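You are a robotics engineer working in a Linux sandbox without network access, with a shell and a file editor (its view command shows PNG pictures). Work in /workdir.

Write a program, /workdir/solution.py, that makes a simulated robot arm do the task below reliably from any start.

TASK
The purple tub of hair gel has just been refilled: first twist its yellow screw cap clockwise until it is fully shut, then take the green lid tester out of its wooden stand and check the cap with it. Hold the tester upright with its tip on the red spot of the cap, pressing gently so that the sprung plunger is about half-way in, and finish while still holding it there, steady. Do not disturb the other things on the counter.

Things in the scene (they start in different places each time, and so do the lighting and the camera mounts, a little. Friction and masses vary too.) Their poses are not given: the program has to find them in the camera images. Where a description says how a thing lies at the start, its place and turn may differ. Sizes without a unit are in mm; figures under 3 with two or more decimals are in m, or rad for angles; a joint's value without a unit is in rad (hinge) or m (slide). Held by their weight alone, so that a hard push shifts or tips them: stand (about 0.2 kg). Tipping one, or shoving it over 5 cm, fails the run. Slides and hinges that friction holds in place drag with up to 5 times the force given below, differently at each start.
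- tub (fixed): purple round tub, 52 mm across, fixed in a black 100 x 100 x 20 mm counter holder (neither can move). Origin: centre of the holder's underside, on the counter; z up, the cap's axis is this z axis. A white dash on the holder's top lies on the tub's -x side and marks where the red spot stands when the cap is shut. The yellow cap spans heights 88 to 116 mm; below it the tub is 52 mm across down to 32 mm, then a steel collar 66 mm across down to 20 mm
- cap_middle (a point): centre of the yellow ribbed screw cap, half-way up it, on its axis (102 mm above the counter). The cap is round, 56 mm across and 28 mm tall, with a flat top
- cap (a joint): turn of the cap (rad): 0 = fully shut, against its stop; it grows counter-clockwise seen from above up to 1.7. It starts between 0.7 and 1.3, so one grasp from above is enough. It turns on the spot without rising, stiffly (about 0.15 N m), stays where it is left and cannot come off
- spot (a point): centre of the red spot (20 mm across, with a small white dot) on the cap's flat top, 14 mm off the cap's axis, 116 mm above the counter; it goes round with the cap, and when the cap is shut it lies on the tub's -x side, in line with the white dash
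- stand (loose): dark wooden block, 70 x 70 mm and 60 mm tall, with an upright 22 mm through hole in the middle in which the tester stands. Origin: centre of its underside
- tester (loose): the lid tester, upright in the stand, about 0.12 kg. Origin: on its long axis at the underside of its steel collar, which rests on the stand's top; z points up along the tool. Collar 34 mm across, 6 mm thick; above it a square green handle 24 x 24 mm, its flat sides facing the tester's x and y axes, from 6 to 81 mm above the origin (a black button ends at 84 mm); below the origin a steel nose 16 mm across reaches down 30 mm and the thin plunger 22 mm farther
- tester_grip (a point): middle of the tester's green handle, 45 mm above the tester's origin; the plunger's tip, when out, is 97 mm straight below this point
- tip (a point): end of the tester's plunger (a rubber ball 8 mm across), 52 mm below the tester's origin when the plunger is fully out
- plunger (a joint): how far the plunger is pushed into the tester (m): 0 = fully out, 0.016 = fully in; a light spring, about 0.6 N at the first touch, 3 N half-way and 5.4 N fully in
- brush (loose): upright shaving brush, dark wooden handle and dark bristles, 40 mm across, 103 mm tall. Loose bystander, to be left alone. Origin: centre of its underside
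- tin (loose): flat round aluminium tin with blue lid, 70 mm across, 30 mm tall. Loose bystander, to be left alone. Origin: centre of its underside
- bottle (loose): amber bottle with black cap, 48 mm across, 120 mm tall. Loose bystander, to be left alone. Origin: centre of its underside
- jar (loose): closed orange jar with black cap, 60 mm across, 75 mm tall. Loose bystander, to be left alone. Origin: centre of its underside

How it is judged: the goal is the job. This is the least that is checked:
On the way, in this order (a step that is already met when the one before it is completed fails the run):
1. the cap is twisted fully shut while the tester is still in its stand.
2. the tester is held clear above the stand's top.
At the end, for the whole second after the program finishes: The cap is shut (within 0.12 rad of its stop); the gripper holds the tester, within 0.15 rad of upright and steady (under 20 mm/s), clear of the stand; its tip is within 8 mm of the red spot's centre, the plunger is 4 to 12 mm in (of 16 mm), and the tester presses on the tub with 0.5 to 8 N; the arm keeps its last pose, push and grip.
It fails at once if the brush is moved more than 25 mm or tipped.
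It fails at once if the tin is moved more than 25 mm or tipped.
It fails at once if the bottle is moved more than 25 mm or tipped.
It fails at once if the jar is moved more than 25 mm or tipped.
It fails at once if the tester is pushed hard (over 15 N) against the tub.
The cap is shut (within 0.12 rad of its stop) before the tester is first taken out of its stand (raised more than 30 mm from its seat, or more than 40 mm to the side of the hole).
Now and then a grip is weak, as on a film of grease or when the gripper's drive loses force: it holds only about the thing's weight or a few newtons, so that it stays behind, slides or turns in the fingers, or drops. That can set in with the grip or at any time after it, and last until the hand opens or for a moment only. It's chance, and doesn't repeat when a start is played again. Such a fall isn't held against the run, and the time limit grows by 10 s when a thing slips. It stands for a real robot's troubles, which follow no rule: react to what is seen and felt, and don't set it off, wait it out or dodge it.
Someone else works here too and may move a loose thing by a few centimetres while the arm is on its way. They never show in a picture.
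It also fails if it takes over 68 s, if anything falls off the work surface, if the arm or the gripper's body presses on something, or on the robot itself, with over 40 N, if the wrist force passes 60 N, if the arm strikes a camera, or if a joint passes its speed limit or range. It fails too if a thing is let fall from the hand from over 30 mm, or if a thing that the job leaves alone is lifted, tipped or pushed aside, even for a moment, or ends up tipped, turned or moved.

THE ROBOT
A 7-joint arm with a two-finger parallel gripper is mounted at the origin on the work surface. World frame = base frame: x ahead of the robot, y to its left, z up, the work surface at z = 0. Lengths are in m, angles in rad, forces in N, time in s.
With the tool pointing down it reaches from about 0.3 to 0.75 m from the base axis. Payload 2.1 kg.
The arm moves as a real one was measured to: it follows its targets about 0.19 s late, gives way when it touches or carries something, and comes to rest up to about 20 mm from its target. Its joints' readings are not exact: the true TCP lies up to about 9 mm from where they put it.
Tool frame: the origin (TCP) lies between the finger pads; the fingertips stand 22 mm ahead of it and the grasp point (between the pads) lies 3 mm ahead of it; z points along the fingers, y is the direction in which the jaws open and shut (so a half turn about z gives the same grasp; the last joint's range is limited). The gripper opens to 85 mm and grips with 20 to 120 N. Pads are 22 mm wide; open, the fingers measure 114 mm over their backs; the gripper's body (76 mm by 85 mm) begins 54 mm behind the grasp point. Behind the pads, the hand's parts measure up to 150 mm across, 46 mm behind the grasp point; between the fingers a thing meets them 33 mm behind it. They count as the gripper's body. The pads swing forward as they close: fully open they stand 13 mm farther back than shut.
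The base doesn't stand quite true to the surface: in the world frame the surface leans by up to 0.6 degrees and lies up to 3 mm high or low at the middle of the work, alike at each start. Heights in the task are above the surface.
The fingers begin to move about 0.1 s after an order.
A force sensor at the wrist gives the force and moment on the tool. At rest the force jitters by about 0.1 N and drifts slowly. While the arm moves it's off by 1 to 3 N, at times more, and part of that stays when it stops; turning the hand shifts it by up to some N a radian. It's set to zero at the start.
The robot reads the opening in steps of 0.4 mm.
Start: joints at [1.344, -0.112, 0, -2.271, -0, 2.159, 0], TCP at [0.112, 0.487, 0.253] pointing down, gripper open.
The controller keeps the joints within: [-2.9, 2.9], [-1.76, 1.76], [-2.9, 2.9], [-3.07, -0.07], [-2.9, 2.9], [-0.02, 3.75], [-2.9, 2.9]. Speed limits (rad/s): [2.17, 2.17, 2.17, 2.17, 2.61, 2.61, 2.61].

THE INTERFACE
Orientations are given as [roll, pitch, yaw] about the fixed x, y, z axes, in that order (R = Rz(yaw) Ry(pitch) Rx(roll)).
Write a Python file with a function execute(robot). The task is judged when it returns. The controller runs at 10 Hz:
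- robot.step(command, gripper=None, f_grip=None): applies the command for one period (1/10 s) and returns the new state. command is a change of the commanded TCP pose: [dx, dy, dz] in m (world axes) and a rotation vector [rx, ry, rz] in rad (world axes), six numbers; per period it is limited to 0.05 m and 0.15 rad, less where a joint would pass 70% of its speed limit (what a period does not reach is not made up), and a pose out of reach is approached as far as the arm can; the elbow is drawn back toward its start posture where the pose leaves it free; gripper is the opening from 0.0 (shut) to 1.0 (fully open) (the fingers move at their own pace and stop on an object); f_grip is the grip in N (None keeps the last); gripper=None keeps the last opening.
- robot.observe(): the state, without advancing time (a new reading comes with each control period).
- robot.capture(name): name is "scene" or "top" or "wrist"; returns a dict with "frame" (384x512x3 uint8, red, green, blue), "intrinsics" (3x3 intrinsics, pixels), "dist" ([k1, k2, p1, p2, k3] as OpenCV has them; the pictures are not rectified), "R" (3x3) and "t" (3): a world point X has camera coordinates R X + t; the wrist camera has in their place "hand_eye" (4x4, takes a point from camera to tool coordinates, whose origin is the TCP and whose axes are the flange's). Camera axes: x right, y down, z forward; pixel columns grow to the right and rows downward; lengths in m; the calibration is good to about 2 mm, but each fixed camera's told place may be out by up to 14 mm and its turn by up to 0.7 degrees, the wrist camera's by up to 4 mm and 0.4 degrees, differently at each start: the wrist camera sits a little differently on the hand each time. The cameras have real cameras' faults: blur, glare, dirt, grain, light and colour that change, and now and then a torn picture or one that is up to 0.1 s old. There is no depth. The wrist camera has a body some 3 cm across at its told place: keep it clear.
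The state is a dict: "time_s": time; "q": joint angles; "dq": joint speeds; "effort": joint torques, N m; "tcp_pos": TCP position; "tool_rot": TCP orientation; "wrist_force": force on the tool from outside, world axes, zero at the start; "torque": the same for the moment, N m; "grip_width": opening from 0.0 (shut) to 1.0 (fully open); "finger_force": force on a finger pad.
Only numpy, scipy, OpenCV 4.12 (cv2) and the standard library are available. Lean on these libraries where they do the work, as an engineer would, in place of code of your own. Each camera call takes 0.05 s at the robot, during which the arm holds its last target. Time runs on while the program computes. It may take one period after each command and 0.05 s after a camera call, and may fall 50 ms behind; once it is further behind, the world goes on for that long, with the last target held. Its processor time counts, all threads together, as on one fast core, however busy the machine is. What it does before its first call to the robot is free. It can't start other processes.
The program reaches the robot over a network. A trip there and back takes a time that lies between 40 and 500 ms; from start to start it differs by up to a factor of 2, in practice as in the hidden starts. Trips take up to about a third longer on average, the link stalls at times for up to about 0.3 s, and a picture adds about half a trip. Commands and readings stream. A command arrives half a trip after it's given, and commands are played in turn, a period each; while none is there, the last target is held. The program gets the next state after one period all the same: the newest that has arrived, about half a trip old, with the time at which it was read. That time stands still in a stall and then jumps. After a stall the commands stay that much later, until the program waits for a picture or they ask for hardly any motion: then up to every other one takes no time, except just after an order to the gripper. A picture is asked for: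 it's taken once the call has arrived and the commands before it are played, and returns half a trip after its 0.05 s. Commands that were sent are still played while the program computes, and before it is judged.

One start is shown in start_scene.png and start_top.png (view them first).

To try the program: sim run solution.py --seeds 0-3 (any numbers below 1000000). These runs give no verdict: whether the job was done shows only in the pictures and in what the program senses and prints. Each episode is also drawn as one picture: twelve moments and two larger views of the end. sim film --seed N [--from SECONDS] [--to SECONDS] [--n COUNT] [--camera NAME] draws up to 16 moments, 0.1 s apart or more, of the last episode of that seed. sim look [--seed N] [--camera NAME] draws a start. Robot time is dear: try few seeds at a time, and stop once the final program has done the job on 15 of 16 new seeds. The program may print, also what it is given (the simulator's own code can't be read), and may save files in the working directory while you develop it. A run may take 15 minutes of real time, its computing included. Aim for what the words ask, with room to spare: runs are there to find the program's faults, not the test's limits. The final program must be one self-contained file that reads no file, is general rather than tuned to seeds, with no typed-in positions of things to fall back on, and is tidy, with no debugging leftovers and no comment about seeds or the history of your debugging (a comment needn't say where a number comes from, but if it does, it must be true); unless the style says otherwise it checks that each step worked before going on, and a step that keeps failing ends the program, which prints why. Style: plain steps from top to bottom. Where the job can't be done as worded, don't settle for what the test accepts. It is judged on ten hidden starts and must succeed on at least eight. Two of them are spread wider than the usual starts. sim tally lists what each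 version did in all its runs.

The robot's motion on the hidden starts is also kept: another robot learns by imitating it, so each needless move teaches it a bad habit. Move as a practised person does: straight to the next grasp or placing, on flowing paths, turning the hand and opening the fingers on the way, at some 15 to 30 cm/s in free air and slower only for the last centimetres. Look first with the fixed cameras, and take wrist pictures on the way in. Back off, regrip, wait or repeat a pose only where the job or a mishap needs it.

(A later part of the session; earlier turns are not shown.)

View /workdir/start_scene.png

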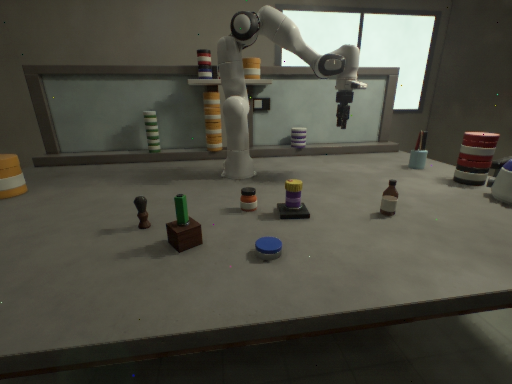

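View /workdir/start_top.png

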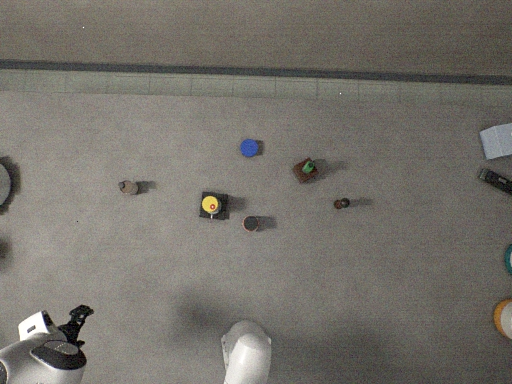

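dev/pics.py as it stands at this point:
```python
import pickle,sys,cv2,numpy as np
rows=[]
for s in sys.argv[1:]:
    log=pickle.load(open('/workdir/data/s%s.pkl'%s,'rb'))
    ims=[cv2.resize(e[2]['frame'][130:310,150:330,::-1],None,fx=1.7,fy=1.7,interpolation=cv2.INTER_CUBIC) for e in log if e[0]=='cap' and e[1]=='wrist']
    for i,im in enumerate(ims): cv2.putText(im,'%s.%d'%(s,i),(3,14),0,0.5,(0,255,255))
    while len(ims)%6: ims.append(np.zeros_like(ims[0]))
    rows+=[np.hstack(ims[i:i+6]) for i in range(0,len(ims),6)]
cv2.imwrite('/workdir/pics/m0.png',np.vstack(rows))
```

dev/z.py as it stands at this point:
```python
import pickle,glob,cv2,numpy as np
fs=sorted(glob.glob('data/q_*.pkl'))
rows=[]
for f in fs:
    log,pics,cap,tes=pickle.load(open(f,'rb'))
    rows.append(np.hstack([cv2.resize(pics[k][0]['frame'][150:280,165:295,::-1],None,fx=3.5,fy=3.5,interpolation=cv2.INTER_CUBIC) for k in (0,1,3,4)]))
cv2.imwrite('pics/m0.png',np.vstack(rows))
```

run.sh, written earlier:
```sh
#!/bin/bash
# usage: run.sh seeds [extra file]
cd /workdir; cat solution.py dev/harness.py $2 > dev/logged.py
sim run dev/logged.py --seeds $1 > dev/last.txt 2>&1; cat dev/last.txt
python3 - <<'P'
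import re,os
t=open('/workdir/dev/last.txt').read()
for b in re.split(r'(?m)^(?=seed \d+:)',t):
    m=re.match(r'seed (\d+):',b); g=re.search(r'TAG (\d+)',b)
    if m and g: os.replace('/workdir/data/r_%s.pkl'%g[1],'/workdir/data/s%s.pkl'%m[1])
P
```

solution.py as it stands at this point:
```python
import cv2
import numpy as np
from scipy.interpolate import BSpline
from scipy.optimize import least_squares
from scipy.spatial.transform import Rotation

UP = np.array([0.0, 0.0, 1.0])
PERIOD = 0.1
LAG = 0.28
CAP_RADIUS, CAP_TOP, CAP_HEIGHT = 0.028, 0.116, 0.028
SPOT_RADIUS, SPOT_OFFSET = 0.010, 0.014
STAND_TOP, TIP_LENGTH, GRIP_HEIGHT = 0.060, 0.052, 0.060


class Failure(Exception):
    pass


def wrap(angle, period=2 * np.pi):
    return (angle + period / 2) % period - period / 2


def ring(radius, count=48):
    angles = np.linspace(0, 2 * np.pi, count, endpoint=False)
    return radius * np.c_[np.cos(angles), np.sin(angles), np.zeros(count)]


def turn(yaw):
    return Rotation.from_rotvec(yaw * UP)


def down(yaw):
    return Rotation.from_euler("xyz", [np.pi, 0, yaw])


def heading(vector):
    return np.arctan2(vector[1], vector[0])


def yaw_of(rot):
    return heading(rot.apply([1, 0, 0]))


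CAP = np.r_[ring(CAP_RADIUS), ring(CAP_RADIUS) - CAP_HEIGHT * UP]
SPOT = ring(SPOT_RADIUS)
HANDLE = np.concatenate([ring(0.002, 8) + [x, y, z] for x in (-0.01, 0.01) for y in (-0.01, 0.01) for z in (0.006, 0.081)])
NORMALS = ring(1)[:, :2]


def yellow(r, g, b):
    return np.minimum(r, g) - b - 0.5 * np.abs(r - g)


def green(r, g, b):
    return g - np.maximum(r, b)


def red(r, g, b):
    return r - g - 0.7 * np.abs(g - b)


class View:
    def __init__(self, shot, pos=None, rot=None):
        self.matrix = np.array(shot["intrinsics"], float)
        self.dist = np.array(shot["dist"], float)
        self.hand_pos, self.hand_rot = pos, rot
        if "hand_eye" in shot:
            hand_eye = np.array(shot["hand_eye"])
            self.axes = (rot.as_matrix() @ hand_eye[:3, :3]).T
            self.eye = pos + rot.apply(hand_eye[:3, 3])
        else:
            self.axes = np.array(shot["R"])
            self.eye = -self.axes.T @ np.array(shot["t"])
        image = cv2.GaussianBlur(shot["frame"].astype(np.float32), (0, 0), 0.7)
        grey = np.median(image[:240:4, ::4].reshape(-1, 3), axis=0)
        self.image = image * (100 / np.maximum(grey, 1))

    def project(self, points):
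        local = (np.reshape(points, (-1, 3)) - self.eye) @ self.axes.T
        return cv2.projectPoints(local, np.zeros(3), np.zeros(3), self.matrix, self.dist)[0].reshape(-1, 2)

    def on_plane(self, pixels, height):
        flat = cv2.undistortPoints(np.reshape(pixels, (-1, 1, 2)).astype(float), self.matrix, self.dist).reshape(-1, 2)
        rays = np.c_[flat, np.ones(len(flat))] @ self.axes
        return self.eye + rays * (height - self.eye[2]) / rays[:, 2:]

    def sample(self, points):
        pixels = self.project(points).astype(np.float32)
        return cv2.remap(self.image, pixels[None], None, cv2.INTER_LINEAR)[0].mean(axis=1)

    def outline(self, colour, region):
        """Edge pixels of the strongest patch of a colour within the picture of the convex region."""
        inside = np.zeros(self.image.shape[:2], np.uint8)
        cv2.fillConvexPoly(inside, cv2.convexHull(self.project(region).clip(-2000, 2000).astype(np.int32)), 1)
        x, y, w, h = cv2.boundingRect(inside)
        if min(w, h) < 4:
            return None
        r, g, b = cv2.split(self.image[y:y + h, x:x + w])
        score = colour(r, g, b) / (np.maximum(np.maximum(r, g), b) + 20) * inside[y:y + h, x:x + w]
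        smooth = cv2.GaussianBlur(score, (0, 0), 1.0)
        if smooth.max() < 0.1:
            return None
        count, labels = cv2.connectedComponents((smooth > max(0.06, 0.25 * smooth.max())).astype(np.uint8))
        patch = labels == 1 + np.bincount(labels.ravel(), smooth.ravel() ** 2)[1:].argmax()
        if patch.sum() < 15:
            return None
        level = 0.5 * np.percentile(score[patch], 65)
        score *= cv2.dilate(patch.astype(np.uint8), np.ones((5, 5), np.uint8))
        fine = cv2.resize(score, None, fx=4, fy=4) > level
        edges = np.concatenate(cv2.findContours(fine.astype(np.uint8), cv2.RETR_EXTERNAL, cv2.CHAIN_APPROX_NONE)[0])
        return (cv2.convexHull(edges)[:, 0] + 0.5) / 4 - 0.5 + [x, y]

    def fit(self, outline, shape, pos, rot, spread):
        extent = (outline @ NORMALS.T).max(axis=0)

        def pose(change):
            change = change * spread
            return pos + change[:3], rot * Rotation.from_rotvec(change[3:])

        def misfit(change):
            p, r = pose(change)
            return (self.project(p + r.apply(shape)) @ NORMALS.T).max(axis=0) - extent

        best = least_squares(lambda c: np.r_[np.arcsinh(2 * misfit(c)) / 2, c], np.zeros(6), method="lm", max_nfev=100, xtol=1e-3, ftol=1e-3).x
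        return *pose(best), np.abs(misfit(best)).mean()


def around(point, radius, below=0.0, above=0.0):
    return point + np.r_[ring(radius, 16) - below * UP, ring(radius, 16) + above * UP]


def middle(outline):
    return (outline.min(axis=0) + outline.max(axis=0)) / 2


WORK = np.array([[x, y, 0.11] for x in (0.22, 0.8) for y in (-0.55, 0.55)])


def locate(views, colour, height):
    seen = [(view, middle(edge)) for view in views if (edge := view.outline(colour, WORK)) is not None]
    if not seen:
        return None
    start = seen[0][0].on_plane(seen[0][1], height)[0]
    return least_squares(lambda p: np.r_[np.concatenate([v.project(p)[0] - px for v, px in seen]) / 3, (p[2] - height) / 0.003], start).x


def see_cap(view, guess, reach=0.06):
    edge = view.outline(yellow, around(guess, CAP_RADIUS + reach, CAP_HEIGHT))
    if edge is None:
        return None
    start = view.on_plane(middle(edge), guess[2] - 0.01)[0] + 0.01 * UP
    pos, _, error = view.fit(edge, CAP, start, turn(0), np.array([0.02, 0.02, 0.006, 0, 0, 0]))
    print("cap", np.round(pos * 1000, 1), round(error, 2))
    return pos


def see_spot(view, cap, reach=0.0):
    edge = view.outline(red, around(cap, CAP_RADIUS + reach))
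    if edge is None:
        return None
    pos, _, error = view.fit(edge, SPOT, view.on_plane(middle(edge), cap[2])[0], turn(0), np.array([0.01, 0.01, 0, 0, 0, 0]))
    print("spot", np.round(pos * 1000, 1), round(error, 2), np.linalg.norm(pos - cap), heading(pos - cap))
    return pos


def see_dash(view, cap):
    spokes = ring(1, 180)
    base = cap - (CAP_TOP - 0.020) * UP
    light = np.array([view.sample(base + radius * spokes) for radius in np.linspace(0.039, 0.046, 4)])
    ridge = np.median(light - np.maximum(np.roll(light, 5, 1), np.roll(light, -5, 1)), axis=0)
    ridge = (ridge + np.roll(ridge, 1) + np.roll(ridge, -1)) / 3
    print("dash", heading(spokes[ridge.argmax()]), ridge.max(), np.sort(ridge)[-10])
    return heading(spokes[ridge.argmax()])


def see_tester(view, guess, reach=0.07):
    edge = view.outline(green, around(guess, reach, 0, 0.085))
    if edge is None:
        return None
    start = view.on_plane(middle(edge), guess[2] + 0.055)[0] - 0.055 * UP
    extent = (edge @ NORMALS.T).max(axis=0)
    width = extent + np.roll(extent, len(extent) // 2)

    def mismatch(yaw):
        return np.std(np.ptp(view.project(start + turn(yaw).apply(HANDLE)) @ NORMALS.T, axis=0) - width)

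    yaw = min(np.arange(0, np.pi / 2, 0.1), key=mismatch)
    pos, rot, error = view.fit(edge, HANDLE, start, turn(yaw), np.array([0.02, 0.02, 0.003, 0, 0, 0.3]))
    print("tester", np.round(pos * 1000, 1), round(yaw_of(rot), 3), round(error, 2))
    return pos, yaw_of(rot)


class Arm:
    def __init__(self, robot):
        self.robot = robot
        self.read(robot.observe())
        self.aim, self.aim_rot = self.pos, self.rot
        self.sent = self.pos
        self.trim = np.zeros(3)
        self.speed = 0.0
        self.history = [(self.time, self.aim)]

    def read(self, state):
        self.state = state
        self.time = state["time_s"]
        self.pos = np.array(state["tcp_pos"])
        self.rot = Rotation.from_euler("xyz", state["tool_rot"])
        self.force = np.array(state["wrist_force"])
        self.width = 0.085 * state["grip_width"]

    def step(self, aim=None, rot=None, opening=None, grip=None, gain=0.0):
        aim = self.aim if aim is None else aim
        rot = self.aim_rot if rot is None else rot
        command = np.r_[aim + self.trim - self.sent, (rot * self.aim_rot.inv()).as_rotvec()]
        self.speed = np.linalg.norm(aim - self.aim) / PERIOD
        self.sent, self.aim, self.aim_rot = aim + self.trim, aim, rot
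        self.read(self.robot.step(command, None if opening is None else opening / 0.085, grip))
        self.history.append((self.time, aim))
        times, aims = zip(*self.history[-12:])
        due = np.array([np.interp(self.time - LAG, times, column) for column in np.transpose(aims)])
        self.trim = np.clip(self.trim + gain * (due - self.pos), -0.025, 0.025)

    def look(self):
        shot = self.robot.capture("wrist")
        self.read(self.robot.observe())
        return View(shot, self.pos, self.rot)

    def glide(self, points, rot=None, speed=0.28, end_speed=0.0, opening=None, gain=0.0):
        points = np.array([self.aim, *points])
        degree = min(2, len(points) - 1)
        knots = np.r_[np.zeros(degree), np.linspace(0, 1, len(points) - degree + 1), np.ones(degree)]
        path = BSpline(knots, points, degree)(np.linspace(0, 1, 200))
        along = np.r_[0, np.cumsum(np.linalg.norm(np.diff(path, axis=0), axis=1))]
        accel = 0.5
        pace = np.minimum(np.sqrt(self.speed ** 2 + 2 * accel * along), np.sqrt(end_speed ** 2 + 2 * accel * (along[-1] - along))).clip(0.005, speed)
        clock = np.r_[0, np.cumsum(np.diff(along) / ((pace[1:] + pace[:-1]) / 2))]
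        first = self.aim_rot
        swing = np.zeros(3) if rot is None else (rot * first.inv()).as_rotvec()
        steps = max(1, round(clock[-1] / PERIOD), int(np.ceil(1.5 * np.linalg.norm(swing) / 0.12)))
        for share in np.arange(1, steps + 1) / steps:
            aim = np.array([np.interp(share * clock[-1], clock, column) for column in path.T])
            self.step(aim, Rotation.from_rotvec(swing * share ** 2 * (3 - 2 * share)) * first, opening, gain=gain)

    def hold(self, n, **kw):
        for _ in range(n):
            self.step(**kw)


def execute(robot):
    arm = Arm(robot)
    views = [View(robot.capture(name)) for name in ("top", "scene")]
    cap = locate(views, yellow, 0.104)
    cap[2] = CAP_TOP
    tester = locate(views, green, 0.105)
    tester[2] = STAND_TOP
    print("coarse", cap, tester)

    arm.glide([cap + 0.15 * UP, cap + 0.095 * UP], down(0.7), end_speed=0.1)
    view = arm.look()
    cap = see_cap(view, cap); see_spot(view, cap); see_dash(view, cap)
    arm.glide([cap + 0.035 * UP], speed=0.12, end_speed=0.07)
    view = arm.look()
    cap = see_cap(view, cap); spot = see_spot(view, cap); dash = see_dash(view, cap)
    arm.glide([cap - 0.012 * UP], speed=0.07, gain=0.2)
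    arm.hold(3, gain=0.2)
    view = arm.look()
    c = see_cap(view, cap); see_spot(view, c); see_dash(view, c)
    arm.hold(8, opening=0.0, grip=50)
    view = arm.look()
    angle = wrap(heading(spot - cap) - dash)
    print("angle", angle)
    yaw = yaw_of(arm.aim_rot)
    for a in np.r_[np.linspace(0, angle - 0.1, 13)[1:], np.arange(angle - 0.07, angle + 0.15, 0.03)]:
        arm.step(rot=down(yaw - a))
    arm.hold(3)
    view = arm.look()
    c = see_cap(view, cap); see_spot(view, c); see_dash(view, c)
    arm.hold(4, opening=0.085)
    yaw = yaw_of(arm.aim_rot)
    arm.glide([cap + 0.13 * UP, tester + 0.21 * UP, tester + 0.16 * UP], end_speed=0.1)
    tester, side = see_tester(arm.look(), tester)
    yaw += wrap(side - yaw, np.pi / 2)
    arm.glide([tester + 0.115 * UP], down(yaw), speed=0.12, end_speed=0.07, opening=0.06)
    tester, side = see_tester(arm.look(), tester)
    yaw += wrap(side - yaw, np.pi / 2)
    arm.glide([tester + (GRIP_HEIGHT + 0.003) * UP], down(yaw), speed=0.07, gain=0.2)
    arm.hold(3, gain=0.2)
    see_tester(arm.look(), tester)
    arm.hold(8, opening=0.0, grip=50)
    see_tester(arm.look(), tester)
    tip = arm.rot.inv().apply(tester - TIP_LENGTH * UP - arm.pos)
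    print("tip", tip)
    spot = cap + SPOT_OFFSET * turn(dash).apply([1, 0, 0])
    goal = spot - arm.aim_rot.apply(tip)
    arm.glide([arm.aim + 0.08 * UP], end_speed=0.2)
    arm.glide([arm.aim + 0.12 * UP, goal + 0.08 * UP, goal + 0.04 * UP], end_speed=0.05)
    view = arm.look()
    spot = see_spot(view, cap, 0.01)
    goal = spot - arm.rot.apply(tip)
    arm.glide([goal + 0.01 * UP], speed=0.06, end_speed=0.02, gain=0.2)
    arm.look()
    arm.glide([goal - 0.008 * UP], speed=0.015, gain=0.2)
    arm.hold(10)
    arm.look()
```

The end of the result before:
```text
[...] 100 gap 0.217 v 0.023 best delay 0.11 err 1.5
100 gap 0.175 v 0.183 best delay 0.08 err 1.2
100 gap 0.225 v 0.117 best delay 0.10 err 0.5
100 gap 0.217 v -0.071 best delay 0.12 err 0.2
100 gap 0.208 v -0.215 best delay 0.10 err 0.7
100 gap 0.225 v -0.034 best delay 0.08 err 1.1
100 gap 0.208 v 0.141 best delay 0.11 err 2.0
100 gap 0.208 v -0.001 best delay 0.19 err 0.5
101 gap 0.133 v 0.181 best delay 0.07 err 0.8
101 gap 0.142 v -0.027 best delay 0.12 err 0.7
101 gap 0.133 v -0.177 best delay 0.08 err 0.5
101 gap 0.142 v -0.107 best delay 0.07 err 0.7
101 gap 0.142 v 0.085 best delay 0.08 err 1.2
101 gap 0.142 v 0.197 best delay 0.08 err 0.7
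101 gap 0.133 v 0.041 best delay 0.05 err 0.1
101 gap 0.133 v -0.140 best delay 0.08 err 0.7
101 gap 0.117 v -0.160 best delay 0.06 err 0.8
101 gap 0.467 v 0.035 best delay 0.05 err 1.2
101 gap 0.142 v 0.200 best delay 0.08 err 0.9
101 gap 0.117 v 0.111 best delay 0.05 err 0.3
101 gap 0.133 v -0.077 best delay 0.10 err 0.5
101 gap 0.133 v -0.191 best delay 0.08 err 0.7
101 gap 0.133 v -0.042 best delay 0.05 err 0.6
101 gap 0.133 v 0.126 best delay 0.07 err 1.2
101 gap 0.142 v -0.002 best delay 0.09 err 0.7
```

```bash
cd /workdir; python3 - <<'EOF'
s=open('solution.py').read()
head=s[:s.index('    def fit(self')]
head=head.replace("STAND_TOP, TIP_LENGTH, GRIP_HEIGHT = 0.060, 0.052, 0.060","STAND_TOP, TIP_LENGTH, GRIP_HEIGHT = 0.060, 0.052, 0.066")
body='''    def fit(self, outline, shape, pos, rot, spread, sides=ALL_SIDES):
        extent = (outline @ sides.T).max(axis=0)

        def pose(change):
            change = change * spread
            return pos + change[:3], rot * Rotation.from_rotvec(change[3:])

        def misfit(change):
            p, r = pose(change)
            return (self.project(p + r.apply(shape)) @ sides.T).max(axis=0) - extent

        best = least_squares(lambda c: np.r_[np.arcsinh(2 * misfit(c)) / 2, c], np.zeros(6), method="lm", max_nfev=100, xtol=1e-3, ftol=1e-3).x
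        return *pose(best), np.abs(misfit(best)).mean()


def around(point, radius, below=0.0, above=0.0):
    return point + np.r_[ring(radius, 16) - below * UP, ring(radius, 16) + above * UP]


def middle(outline):
    return (outline.min(axis=0) + outline.max(axis=0)) / 2


WORK = np.array([[x, y, 0.11] for x in (0.22, 0.8) for y in (-0.55, 0.55)])


def locate(views, colour, height):
    seen = [(view, middle(edge)) for view in views if (edge := view.outline(colour, WORK)) is not None]
    if not seen:
        return None
    start = seen[0][0].on_plane(seen[0][1], height)[0]
    return least_squares(lambda p: np.r_[np.concatenate([v.project(p)[0] - px for v, px in seen]) / 3, (p[2] - height) / 0.003], start).x


def see_stand_yaw(view, centre):
    x, y = np.meshgrid(*2 * [np.linspace(-0.06, 0.06, 41)])
    light = view.sample(centre + np.c_[x.ravel(), y.ravel(), np.zeros(x.size)]).reshape(x.shape)
    slope = cv2.Scharr(light, -1, 1, 0) + 1j * cv2.Scharr(light, -1, 0, 1)
    slope = slope[(np.hypot(x, y) > 0.025) & (np.hypot(x, y) < 0.055)]
    return np.angle(np.sum(np.abs(slope) ** 2 * np.exp(4j * np.angle(slope)))) / 4


def see_cap(view, guess):
    edge = view.outline(yellow, around(guess, 0.09, CAP_HEIGHT))
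    if edge is None:
        return None
    start = view.on_plane(middle(edge), CAP_TOP - 0.01)[0] + 0.01 * UP
    pos, _, error = view.fit(edge, CAP, start, turn(0), np.array([0.02, 0.02, 0.004, 0, 0, 0]))
    print("cap", np.round(pos * 1000, 1), round(error, 2))
    return pos if error < 2.5 else None


def see_spot(view, cap, sides=ALL_SIDES):
    edge = view.outline(red, around(cap, CAP_RADIUS + 0.008))
    if edge is None:
        return None
    pos, _, error = view.fit(edge, SPOT, view.on_plane(middle(edge), cap[2])[0], turn(0), np.array([0.01, 0.01, 0, 0, 0, 0]), sides)
    print("spot", np.round(pos * 1000, 1), round(error, 2), np.linalg.norm(pos - cap).round(4), heading(pos - cap).round(3))
    return pos if error < 1.2 else None


def see_dash(view, cap):
    spokes = ring(1, 180)
    base = cap - (CAP_TOP - 0.020) * UP
    light = np.array([view.sample(base + radius * spokes) for radius in np.linspace(0.039, 0.046, 4)])
    ridge = np.median(light - np.maximum(np.roll(light, 5, 1), np.roll(light, -5, 1)), axis=0)
    ridge = (ridge + np.roll(ridge, 1) + np.roll(ridge, -1)) / 3
    ridge[np.abs(wrap(heading(spokes.T) - heading(view.eye - cap))) > 1.9] = 0
    print("dash", heading(spokes[ridge.argmax()]).round(3), ridge.max().round(), np.sort(ridge)[-10].round())
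    return heading(spokes[ridge.argmax()]) if ridge.max() > 12 else None


def see_tester(view, guess):
    edge = view.outline(green, around(guess, 0.09, 0, 0.085))
    if edge is None:
        return None
    start = view.on_plane(middle(edge), guess[2] + 0.055)[0] - 0.055 * UP
    width = np.ptp(edge @ ALL_SIDES.T, axis=0)

    def mismatch(yaw):
        return np.std(np.ptp(view.project(start + turn(yaw).apply(HANDLE)) @ ALL_SIDES.T, axis=0) - width)

    yaw = min(np.arange(0, np.pi / 2, 0.1), key=mismatch)
    pos, rot, error = view.fit(edge, HANDLE, start, turn(yaw), np.array([0.02, 0.02, 0.002, 0, 0, 0.3]))
    print("tester", np.round(pos * 1000, 1), round(yaw_of(rot), 3), round(error, 2))
    return (pos, yaw_of(rot)) if error < 2.5 else None


def see_held(view, pos, rot):
    """Tester's pose in the tool frame."""
    hand = view.in_hand()
    edge = hand.outline(green, around(pos, 0.03, 0.09, 0.04))
    if edge is None:
        return None
    pos, rot, error = hand.fit(edge, HANDLE, pos, rot, np.array([0.005, 0.005, 0.005, 0, 0.02, 0]), UPPER_SIDES)
    print("held", np.round(pos * 1000, 1), np.round(rot.apply(UP), 3), "tip", np.round(1000*(pos - TIP_LENGTH * rot.apply(UP)), 1), round(error, 2))
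    return pos, rot


class Arm:
    def __init__(self, robot):
        self.robot = robot
        self.read(robot.observe())
        self.aim, self.aim_rot = self.pos, self.rot
        self.sent = self.pos
        self.trim = np.zeros(3)
        self.speed = 0.0
        self.history = [(self.time, self.aim)]

    def read(self, state):
        self.time = state["time_s"]
        self.pos = np.array(state["tcp_pos"])
        self.rot = Rotation.from_euler("xyz", state["tool_rot"])
        self.force = np.array(state["wrist_force"])
        self.torque = np.array(state["torque"])
        self.width = 0.085 * state["grip_width"]
        self.pinch = state["finger_force"]

    def step(self, aim=None, rot=None, opening=None, grip=None, gain=0.0):
        aim = self.aim if aim is None else aim
        rot = self.aim_rot if rot is None else rot
        command = np.r_[aim + self.trim - self.sent, (rot * self.aim_rot.inv()).as_rotvec()]
        self.speed = np.linalg.norm(aim - self.aim) / PERIOD
        self.sent, self.aim, self.aim_rot = aim + self.trim, aim, rot
        before = self.time
        self.read(self.robot.step(command, None if opening is None else opening / 0.085, grip))
        if self.time > before:
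            self.history.append((self.time, aim))
            times, aims = zip(*self.history[-12:])
            due = np.array([np.interp(self.time - LAG, times, column) for column in np.transpose(aims)])
            self.trim = np.clip(self.trim + gain * (due - self.pos), -0.025, 0.025)

    def look(self):
        while True:
            time, pos, rot = self.time, self.pos, self.rot
            shot = self.robot.capture("wrist")
            self.read(self.robot.observe())
            if self.time - time < 0.3 or np.linalg.norm(self.pos - pos) < 0.005:
                return View(shot, (pos + self.pos) / 2, Rotation.concatenate([rot, self.rot]).mean())

    def find(self, see, what):
        for _ in range(4):
            view = self.look()
            found = see(view)
            if found is not None:
                return found, view
        raise Failure(f"the wrist camera does not show {what}")

    def glide(self, points, rot=None, speed=0.28, end_speed=0.0, opening=None, gain=0.0, until=None):
        points = np.array([self.aim, *points])
        degree = min(2, len(points) - 1)
        knots = np.r_[np.zeros(degree), np.linspace(0, 1, len(points) - degree + 1), np.ones(degree)]
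        path = BSpline(knots, points, degree)(np.linspace(0, 1, 200))
        along = np.r_[0, np.cumsum(np.linalg.norm(np.diff(path, axis=0), axis=1))]
        accel = 0.5
        pace = np.minimum(np.sqrt(self.speed ** 2 + 2 * accel * along), np.sqrt(end_speed ** 2 + 2 * accel * (along[-1] - along))).clip(0.005, speed)
        clock = np.r_[0, np.cumsum(np.diff(along) / ((pace[1:] + pace[:-1]) / 2))]
        first = self.aim_rot
        swing = np.zeros(3) if rot is None else (rot * first.inv()).as_rotvec()
        steps = max(1, round(clock[-1] / PERIOD), int(np.ceil(1.5 * np.linalg.norm(swing) / 0.12)))
        for share in np.arange(1, steps + 1) / steps:
            aim = np.array([np.interp(share * clock[-1], clock, column) for column in path.T])
            self.step(aim, Rotation.from_rotvec(swing * share ** 2 * (3 - 2 * share)) * first, opening, gain=gain)
            if until is not None and until():
                return False
        return True

    def settle(self, tolerance):
        for count in range(15):
            self.step(gain=0.25 if count > 1 else 0.0)
            if np.all(np.abs(self.aim - self.pos) < tolerance):
                break
        print("settled", count, np.round((self.pos - self.aim) * 1000, 1))

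    def close(self, grip):
        for _ in range(12):
            width = self.width
            self.step(opening=0.0, grip=grip)
            if self.pinch > 0.6 * grip and abs(self.width - width) < 0.002:
                break
        print("closed", self.width, self.pinch)

    def open(self, opening):
        start = self.width
        for _ in range(10):
            self.step(opening=opening)
            if self.width > min(start + 0.01, opening - 0.002):
                break


def twist(arm, expected):
    start, turned, rate = yaw_of(arm.aim_rot), 0.0, 0.0
    brisk, limit = (0.0, 1.9) if expected is None else (expected, expected + 0.45)
    calm = arm.torque[2]
    while turned < limit:
        rate = min(rate + 0.35, 1.1, np.sqrt(0.3 ** 2 + 5 * max(brisk - 0.05 - turned, 0)))
        turned += rate * PERIOD
        arm.step(rot=down(start - turned))
        if arm.torque[2] > 1.1:
            print("stop at", wrap(start - yaw_of(arm.rot)), "expected", expected)
            arm.step(rot=down(yaw_of(arm.rot) - 0.03), opening=0.085)
            return True
    return False


def shut_cap(arm, cap):
    arm.glide([cap + 0.14 * UP, cap + 0.10 * UP], down(0.8), end_speed=0.1)
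    cap, view = arm.find(lambda view: see_cap(view, cap), "the cap")
    arm.glide([cap + 0.06 * UP, cap + 0.04 * UP], speed=0.12, end_speed=0.06)
    stop_felt = False
    for attempt in range(5):
        cap, view = arm.find(lambda view: see_cap(view, cap), "the cap")
        spot, dash = see_spot(view, cap), see_dash(view, cap)
        angle = None if spot is None or dash is None else wrap(heading(spot - cap) - dash)
        if attempt and angle is not None and angle < 0.05:
            return cap
        arm.glide([cap + 0.015 * UP, cap - 0.006 * UP], down(0.8), speed=0.08)
        arm.settle([0.004, 0.004, 0.006])
        arm.close(70)
        stop_felt = twist(arm, angle)
        arm.open(0.085)
        if stop_felt:
            return cap
        print("MISHAP cap")
        arm.glide([cap + 0.05 * UP], down(0.8), speed=0.12)
    raise Failure("cap")


def execute(robot):
    arm = Arm(robot)
    views = [View(robot.capture(name)) for name in ("top", "scene")]
    cap = locate(views, yellow, 0.104)
    cap[2] = CAP_TOP
    tester = locate(views, green, 0.105)
    tester[2] = STAND_TOP
    own = locate(views[:1], green, 0.12)
    side = 0.0 if own is None else see_stand_yaw(views[0], own * [1, 1, 0] + STAND_TOP * UP)
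    print("coarse", cap, tester, side % (np.pi / 2))
    cap = shut_cap(arm, cap)

    tester[2] += cap[2] - CAP_TOP
    yaw = yaw_of(arm.aim_rot)
    yaw += wrap(side - yaw, np.pi / 2)
    arm.glide([cap + 0.13 * UP, tester + 0.20 * UP, tester + 0.16 * UP], down(yaw), end_speed=0.1)
    for attempt in range(4):
        for count in range(5):
            (tester, side), view = arm.find(lambda view: see_tester(view, tester), "the tester")
            yaw += wrap(side - yaw, np.pi / 2)
            if count and np.linalg.norm((tester - arm.aim)[:2]) < 0.01:
                break
            arm.glide([tester + 0.13 * UP, tester + 0.115 * UP], down(yaw), speed=0.12, end_speed=0.06, opening=0.06)
        arm.glide([tester + 0.095 * UP, tester + GRIP_HEIGHT * UP], down(yaw), speed=0.08)
        arm.settle([0.003, 0.003, 0.005])
        held = arm.rot.inv().apply(tester - arm.pos), arm.rot.inv() * turn(yaw)
        print("expected", np.round(held[0] * 1000, 1), held[1].apply(UP).round(3))
        arm.close(60)
        held = see_held(arm.look(), *held)
        lost = lambda: arm.width < 0.018
        if arm.glide([arm.aim + 0.06 * UP], speed=0.15, end_speed=0.15, until=lost):
            see_held(arm.look(), *held)
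            tip = held[0] - TIP_LENGTH * held[1].apply(UP)
            goal = cap - arm.aim_rot.apply(tip)
            if arm.glide([arm.aim + 0.04 * UP, arm.aim + 0.11 * UP, goal + 0.075 * UP, goal + 0.05 * UP], end_speed=0.06, until=lost):
                break
        print("MISHAP tester")
        arm.glide([tester + 0.15 * UP], opening=0.06)
    spot, view = arm.find(lambda view: see_spot(view, cap, UPPER_SIDES), "the spot")
    held = see_held(view, *held)
    tip = held[0] - TIP_LENGTH * held[1].apply(UP)
    goal = spot - arm.rot.apply(tip)
    arm.glide([goal + 0.035 * UP, goal + 0.02 * UP], speed=0.08, end_speed=0.03)
    spot, view = arm.find(lambda view: see_spot(view, cap, UPPER_SIDES), "the spot")
    held = see_held(view, *held)
    tip = held[0] - TIP_LENGTH * held[1].apply(UP)

    felt = []
    height = (arm.aim + arm.rot.apply(tip) - spot)[2]
    for _ in range(60):
        gap = (arm.pos + arm.rot.apply(tip) - spot)[2]
        if gap < 0.02:
            felt.append((gap, arm.force[2]))
        touch = contact_height(felt)
        target = touch - 0.008
        height += np.clip(target - height, -0.002, 0.002)
        arm.step(spot + height * UP - arm.rot.apply(tip), gain=0.15)
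        if abs(gap - target) < 0.001:
            break
    for _ in range(10):
        arm.step()
    print("touch", touch, "tip-spot", np.round(1000 * (arm.pos + arm.rot.apply(tip) - spot), 1), "push", arm.force[2] - np.median([f for g, f in felt if g > touch]))
    see_held(arm.look(), *held)


def contact_height(felt):
    if len(felt) < 3:
        return 0.0
    gaps, forces = np.transpose(felt)
    heights = np.arange(-0.025, 0.015, 0.0005)
    depth = heights[:, None] - gaps
    rest = forces - np.where(depth > 0, 0.6 + 300 * depth, 0)
    rest -= np.median(rest, axis=1, keepdims=True)
    return heights[np.argmin(np.log1p((rest / 0.4) ** 2).sum(axis=1) + (heights / 0.004) ** 2 / 4)]
'''
head=head.replace("NORMALS = ring(1)[:, :2]","ALL_SIDES = ring(1)[:, :2]\nUPPER_SIDES = ALL_SIDES[(ALL_SIDES[:, 1] < 0.01) & (ALL_SIDES[:, 0] < 0.8)]")
head=head.replace("    def project(self","""    def in_hand(self):
        view = copy.copy(self)
        view.axes = self.axes @ self.hand_rot.as_matrix()
        view.eye = self.hand_rot.inv().apply(self.eye - self.hand_pos)
        return view

    def project(self""").replace("import cv2","import copy\n\nimport cv2",1)
open('solution.py','w').write(head+body)
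EOF
dev/run.sh 2-5; python3 dev/pics.py 2 3 
```

View /workdir/pics/m0.png

```text
seed 2: ran (20.9 s, 0.12 s of it while the program computed)
  peaks (forces smoothed over 0.04 s; joint_speed as a share of its limit): {'wrist_N': 10.47, 'joint_speed': 0.39}
  printed:
    0.0 coarse [0.6028634  0.18855668 0.116     ] [ 0.58064473 -0.06426807  0.06      ] 1.069943
    3.0 cap [601.7 188.5 109.9] 0.97
    3.8 cap [602.2 188.5 112.6] 1.08
    3.8 spot [591.6 177.  112.6] 0.38 0.0157 -2.315
    3.8 dash 2.932 62.0 0.0
    4.7 settled 1 [-2.  -0.7  2.2]
    5.3 closed 0.05455626463700235 79.37995791435242
    7.3 stop at 1.1186875678279327 expected 1.0357434306103688
    9.6 tester [581.  -65.6  56. ] 1.049 0.56
    10.2 tester [578.  -78.6  54.5] 0.981 0.41
    10.6 tester [578.  -79.1  53.2] 1.023 1.73
    11.6 settled 1 [-1.5 -0.9  2.9]
    11.6 expected [ 1.4 -3.1 68.9] [-0.008  0.023 -1.   ]
    12.2 closed 0.0231231850117096 58.416110845282674
    12.3 held [ 3.4  0.4 66.9] [-0.023  0.023 -0.999] tip [  4.6  -0.8 118.9] 0.37
    13.0 held [ 1.3 -0.5 65.8] [-0.029  0.023 -0.999] tip [  2.8  -1.7 117.8] 0.19
    14.7 spot [591.4 180.6 112.6] 0.14 0.0134 -2.51
    14.7 held [ 4.5  0.9 68.7] [-0.033  0.023 -0.999] tip [  6.2  -0.3 120.6] 0.4
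    15.2 spot [591.5 184.3 112.6] 0.08 0.0115 -2.77
    15.2 held [ 4.5  0.8 68.8] [-0.039  0.023 -0.999] tip [  6.5  -0.4 120.8] 0.33
    19.3 touch -0.008499999999999987 tip-spot [  1.6  -0.2 -16.6] push 2.9714786906709856
    19.6 held [ 5.4  1.7 71.2] [-0.035  0.023 -0.999] tip [  7.3   0.5 123.2] 0.41
    TAG 13755
seed 3: ran (21.77 s, 0.08 s of it while the program computed)
  peaks (forces smoothed over 0.04 s; joint_speed as a share of its limit): {'wrist_N': 9.57, 'joint_speed': 0.42}
  printed:
    0.0 coarse [ 0.55687178 -0.15818707  0.116     ] [0.53558464 0.20079091 0.06      ] 1.1432495
    3.7 cap [ 560.2 -161.9  115.1] 0.89
    4.4 cap [ 558.2 -160.5  117.5] 0.76
    4.4 spot [ 555.1 -174.6  117.5] 0.17 0.0144 -1.789
    4.4 dash -2.723 42.0 0.0
    5.2 settled 1 [-3.1  0.5  4. ]
    5.8 closed 0.05455626463700235 77.76415228843689
    7.8 stop at 1.0716428350878218 expected 0.9335419566817533
    10.2 tester [542.1 198.3  59.7] 1.007 1.14
    10.8 tester [540.4 200.9  56.5] 1.099 0.74
    11.7 settled 1 [-2.3  1.4  4.5]
    11.7 expected [ 3.7 -0.6 70.5] [-0.015  0.01  -1.   ]
    12.3 closed 0.0231231850117096 59.52667772769928
    12.5 held [ 5.1  1.6 68.7] [-0.022  0.01  -1.   ] tip [  6.2   1.1 120.7] 0.41
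    13.2 held [ 4.4  1.4 68. ] [-0.024  0.01  -1.   ] tip [  5.7   0.9 120. ] 0.45
    15.4 spot [ 546.5 -170.4  117.5] 0.04 0.0154 -2.442
    15.4 held [ 2.9  0.3 64.1] [-0.035  0.01  -0.999] tip [  4.8  -0.2 116.1] 0.35
    16.1 spot [ 545.9 -169.4  117.5] 0.07 0.0152 -2.512
    16.1 held [ 2.8 -0.3 62.6] [-0.042  0.01  -0.999] tip [  4.9  -0.8 114.6] 0.15
    20.3 touch 2.0816681711721685e-17 tip-spot [ 0.3  0.4 -7.6] push 2.9870371721311466
    20.4 held [ 3.  -0.3 62.5] [-0.045  0.01  -0.999] tip [  5.4  -0.8 114.4] 0.18
    TAG 41840
seed 4: ran (23.79 s, 0.41 s of it while the program computed)
  peaks (forces smoothed over 0.04 s; joint_speed as a share of its limit): {'wrist_N': 13.8, 'joint_speed': 0.39}
  printed:
    0.0 coarse [0.62792568 0.25405533 0.116     ] [ 0.57325383 -0.20820843  0.06      ] 1.2788373
    3.3 cap [642.  253.3 113.8] 0.75
    4.4 cap [646.3 250.2 115.7] 0.85
    4.4 spot [633.3 243.6 115.7] 0.63 0.0146 -2.673
    4.4 dash 2.478 72.0 0.0
    5.9 settled 7 [-2.5 -0.1 -1. ]
    6.5 closed 0.05419496487119438 83.38331580162048
    8.4 stop at 1.1823116393359117 expected 1.1318845657127437
    11.2 tester [ 593.9 -213.2   57.1] 1.239 0.81
    11.8 tester [ 594.  -216.    54.7] 1.181 0.56
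    13.7 settled 11 [ 2.9  0.2 -2.2]
    13.7 expected [-1.6  1.4 63.8] [-0.017 -0.002 -1.   ]
    14.3 closed 0.023845784543325525 57.77904225513339
    14.5 held [-0.7  1.4 59.2] [-0.033 -0.003 -0.999] tip [  1.    1.6 111.2] 1.28
    15.2 held [-1.4  0.7 56.3] [-0.04  -0.003 -0.999] tip [  0.7   0.9 108.2] 1.09
    17.6 spot [638.6 251.2 115.7] 0.2 0.0078 3.017
    17.6 held [-1.6  0.1 55.4] [-0.049 -0.003 -0.999] tip [  1.    0.2 107.3] 1.34
    18.3 spot [638.4 257.5 115.7] 0.18 0.0108 2.396
    18.3 held [-2.2 -0.4 51.9] [-0.059 -0.003 -0.998] tip [  0.9  -0.2 103.8] 1.08
    22.2 touch 0.0020000000000000226 tip-spot [ 0.2 -0.4 -5.6] push 3.12505567869003
    22.4 held [-4.  -1.1 49.7] [-0.064 -0.003 -0.998] tip [ -0.6  -0.9 101.6] 1.06
    TAG 96633
seed 5: ran (22.71 s)
  peaks (forces smoothed over 0.04 s; joint_speed as a share of its limit): {'wrist_N': 9.96, 'joint_speed': 0.42}
  printed:
    0.0 coarse [ 0.5114799  -0.21594143  0.116     ] [0.64874716 0.17823434 0.06      ] 0.9810743
    4.1 cap [ 517.3 -219.2  114.9] 0.72
    4.8 cap [ 516.3 -219.1  116. ] 0.76
    4.8 spot [ 511.8 -232.7  116. ] 0.62 0.0144 -1.891
    4.8 dash -3.107 103.0 0.0
    5.6 settled 1 [-3.3  0.9  3.3]
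    6.1 closed 0.05455626463700235 77.39413619041443
    8.3 stop at 1.3067206605495745 expected 1.2153487687919018
    11.0 tester [650.4 164.2  59.3] 0.828 0.6
    11.6 tester [654.1 179.3  56.7] 0.996 0.67
    12.0 tester [654.4 178.5  54.7] 0.997 0.58
    12.9 settled 1 [-1.7  1.   1. ]
    12.9 expected [ 3.  -0.8 66.9] [-0.016  0.01  -1.   ]
    13.5 closed 0.023484484777517564 59.579654932022095
    13.7 held [ 3.1  0.1 63.7] [-0.035  0.01  -0.999] tip [  4.9  -0.5 115.6] 0.28
    14.3 held [ 2.6 -0.3 62.6] [-0.041  0.01  -0.999] tip [  4.7  -0.8 114.5] 0.14
    16.6 spot [ 506.5 -215.9  116. ] 0.18 0.0103 2.822
    16.6 held [ 2.9 -0.5 62.3] [-0.049  0.01  -0.999] tip [  5.5  -1.  114.2] 0.2
    17.1 spot [ 505.3 -219.3  116. ] 0.15 0.011 -3.125
    17.1 held [ 2.7 -0.9 61.3] [-0.059  0.01  -0.998] tip [  5.7  -1.5 113.2] 0.16
    21.2 touch -0.001999999999999981 tip-spot [ 0.2  0.1 -9.5] push 2.869970563125077
    21.4 held [ 2.2 -1.3 59.8] [-0.064  0.011 -0.998] tip [  5.6  -1.8 111.7] 0.14
    TAG 44815
seed 2 drawn, picture: /workdir/pics/film_29_2.png
seed 3 drawn, picture: /workdir/pics/film_29_3.png
seed 4 drawn, picture: /workdir/pics/film_29_4.png
seed 5 drawn, picture: /workdir/pics/film_29_5.png
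4 run
```

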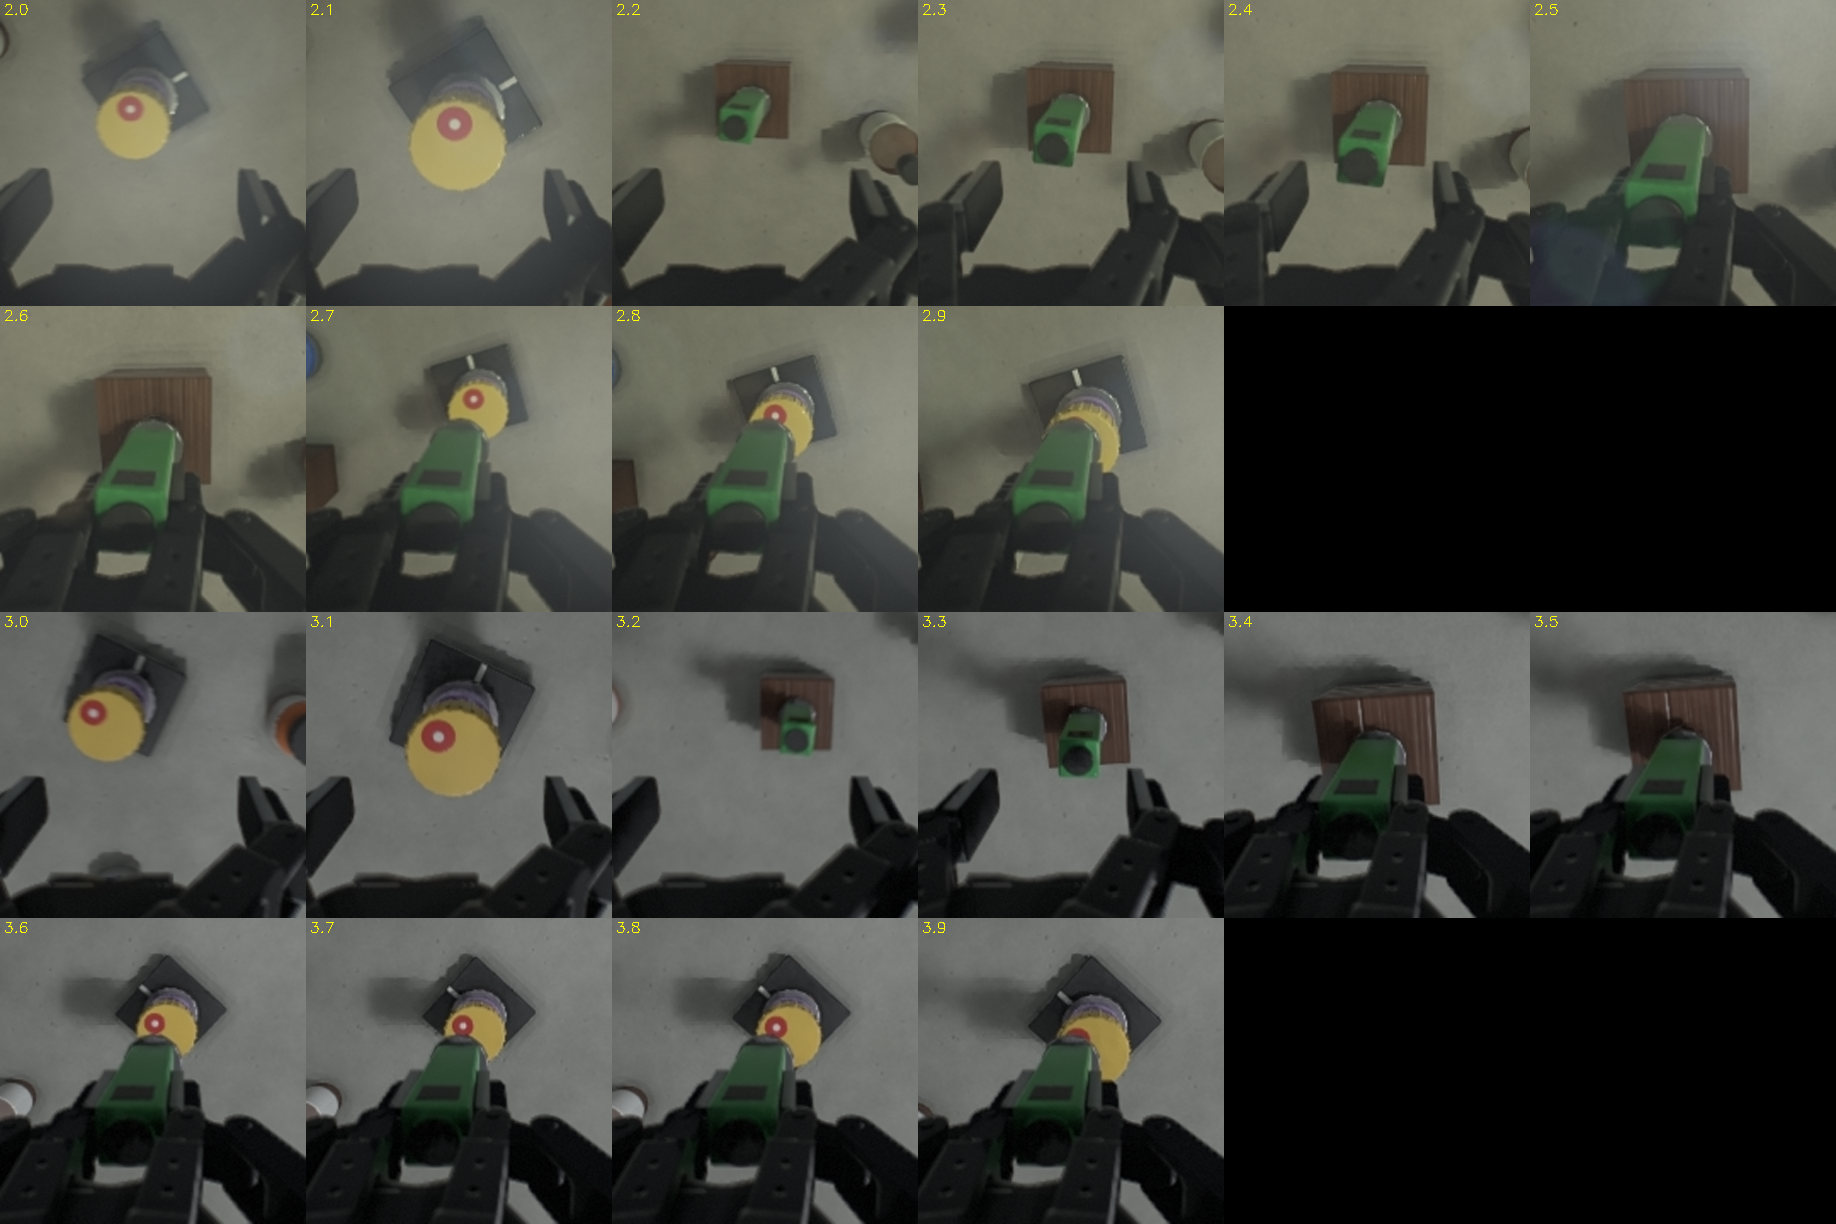

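```bash
cd /workdir; cat > dev/lib.py <<'EOF'
import sys,pickle,numpy as np,cv2
sys.path.insert(0,'/workdir')
import solution as S
from scipy.spatial.transform import Rotation as Ro
def load(seed):
    log=pickle.load(open(f'/workdir/data/s{seed}.pkl','rb')); out=[]; last=None
    for i,e in enumerate(log):
        if e[0] in('obs','step'): last=e[-1]
        if e[0]=='cap' and e[1]=='wrist' and i+1<len(log):
            a,b=last,log[i+1][1]
            v=S.View(e[2],(a['tcp_pos']+b['tcp_pos'])/2,Ro.from_euler('xyz',[a['tool_rot'],b['tool_rot']]).mean()); v.raw=e[2]['frame']; v.state=b
            v.says=[]
            for x in log[i+2:]:
                if x[0]!='say': break
                v.says.append(x[1])
            out.append(v)
    return log,out
def zoom(v,x0,y0,w,h,k):
    im=cv2.resize(v.raw[y0:y0+h,x0:x0+w,::-1],None,fx=k,fy=k,interpolation=cv2.INTER_CUBIC)
    def draw(px,col,closed=True):
        cv2.polylines(im,[np.round(((np.array(px)-[x0,y0]+0.5)*k-0.5)*16).astype(np.int32)],closed,col,1,cv2.LINE_AA,4)
    return im,draw
EOF
cat > dev/z.py <<'EOF'
from lib import *
ims=[]
for seed in (2,3,4,5):
    log,vs=load(seed)
    row=[]
    for v in (vs[-5],vs[-2],vs[-1]):
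        h=v.in_hand(); e=h.outline(S.green,S.around(np.array([0,0,0.062]),0.03,0.09,0.04))
        im,draw=zoom(v,195,180,75,85,6); draw(e,(255,0,255))
        row.append(im)
    ims.append(np.vstack(row))
cv2.imwrite('/workdir/pics/m0.png',np.hstack(ims))
EOF
cd dev; python3 z.py
```

View /workdir/pics/m0.png

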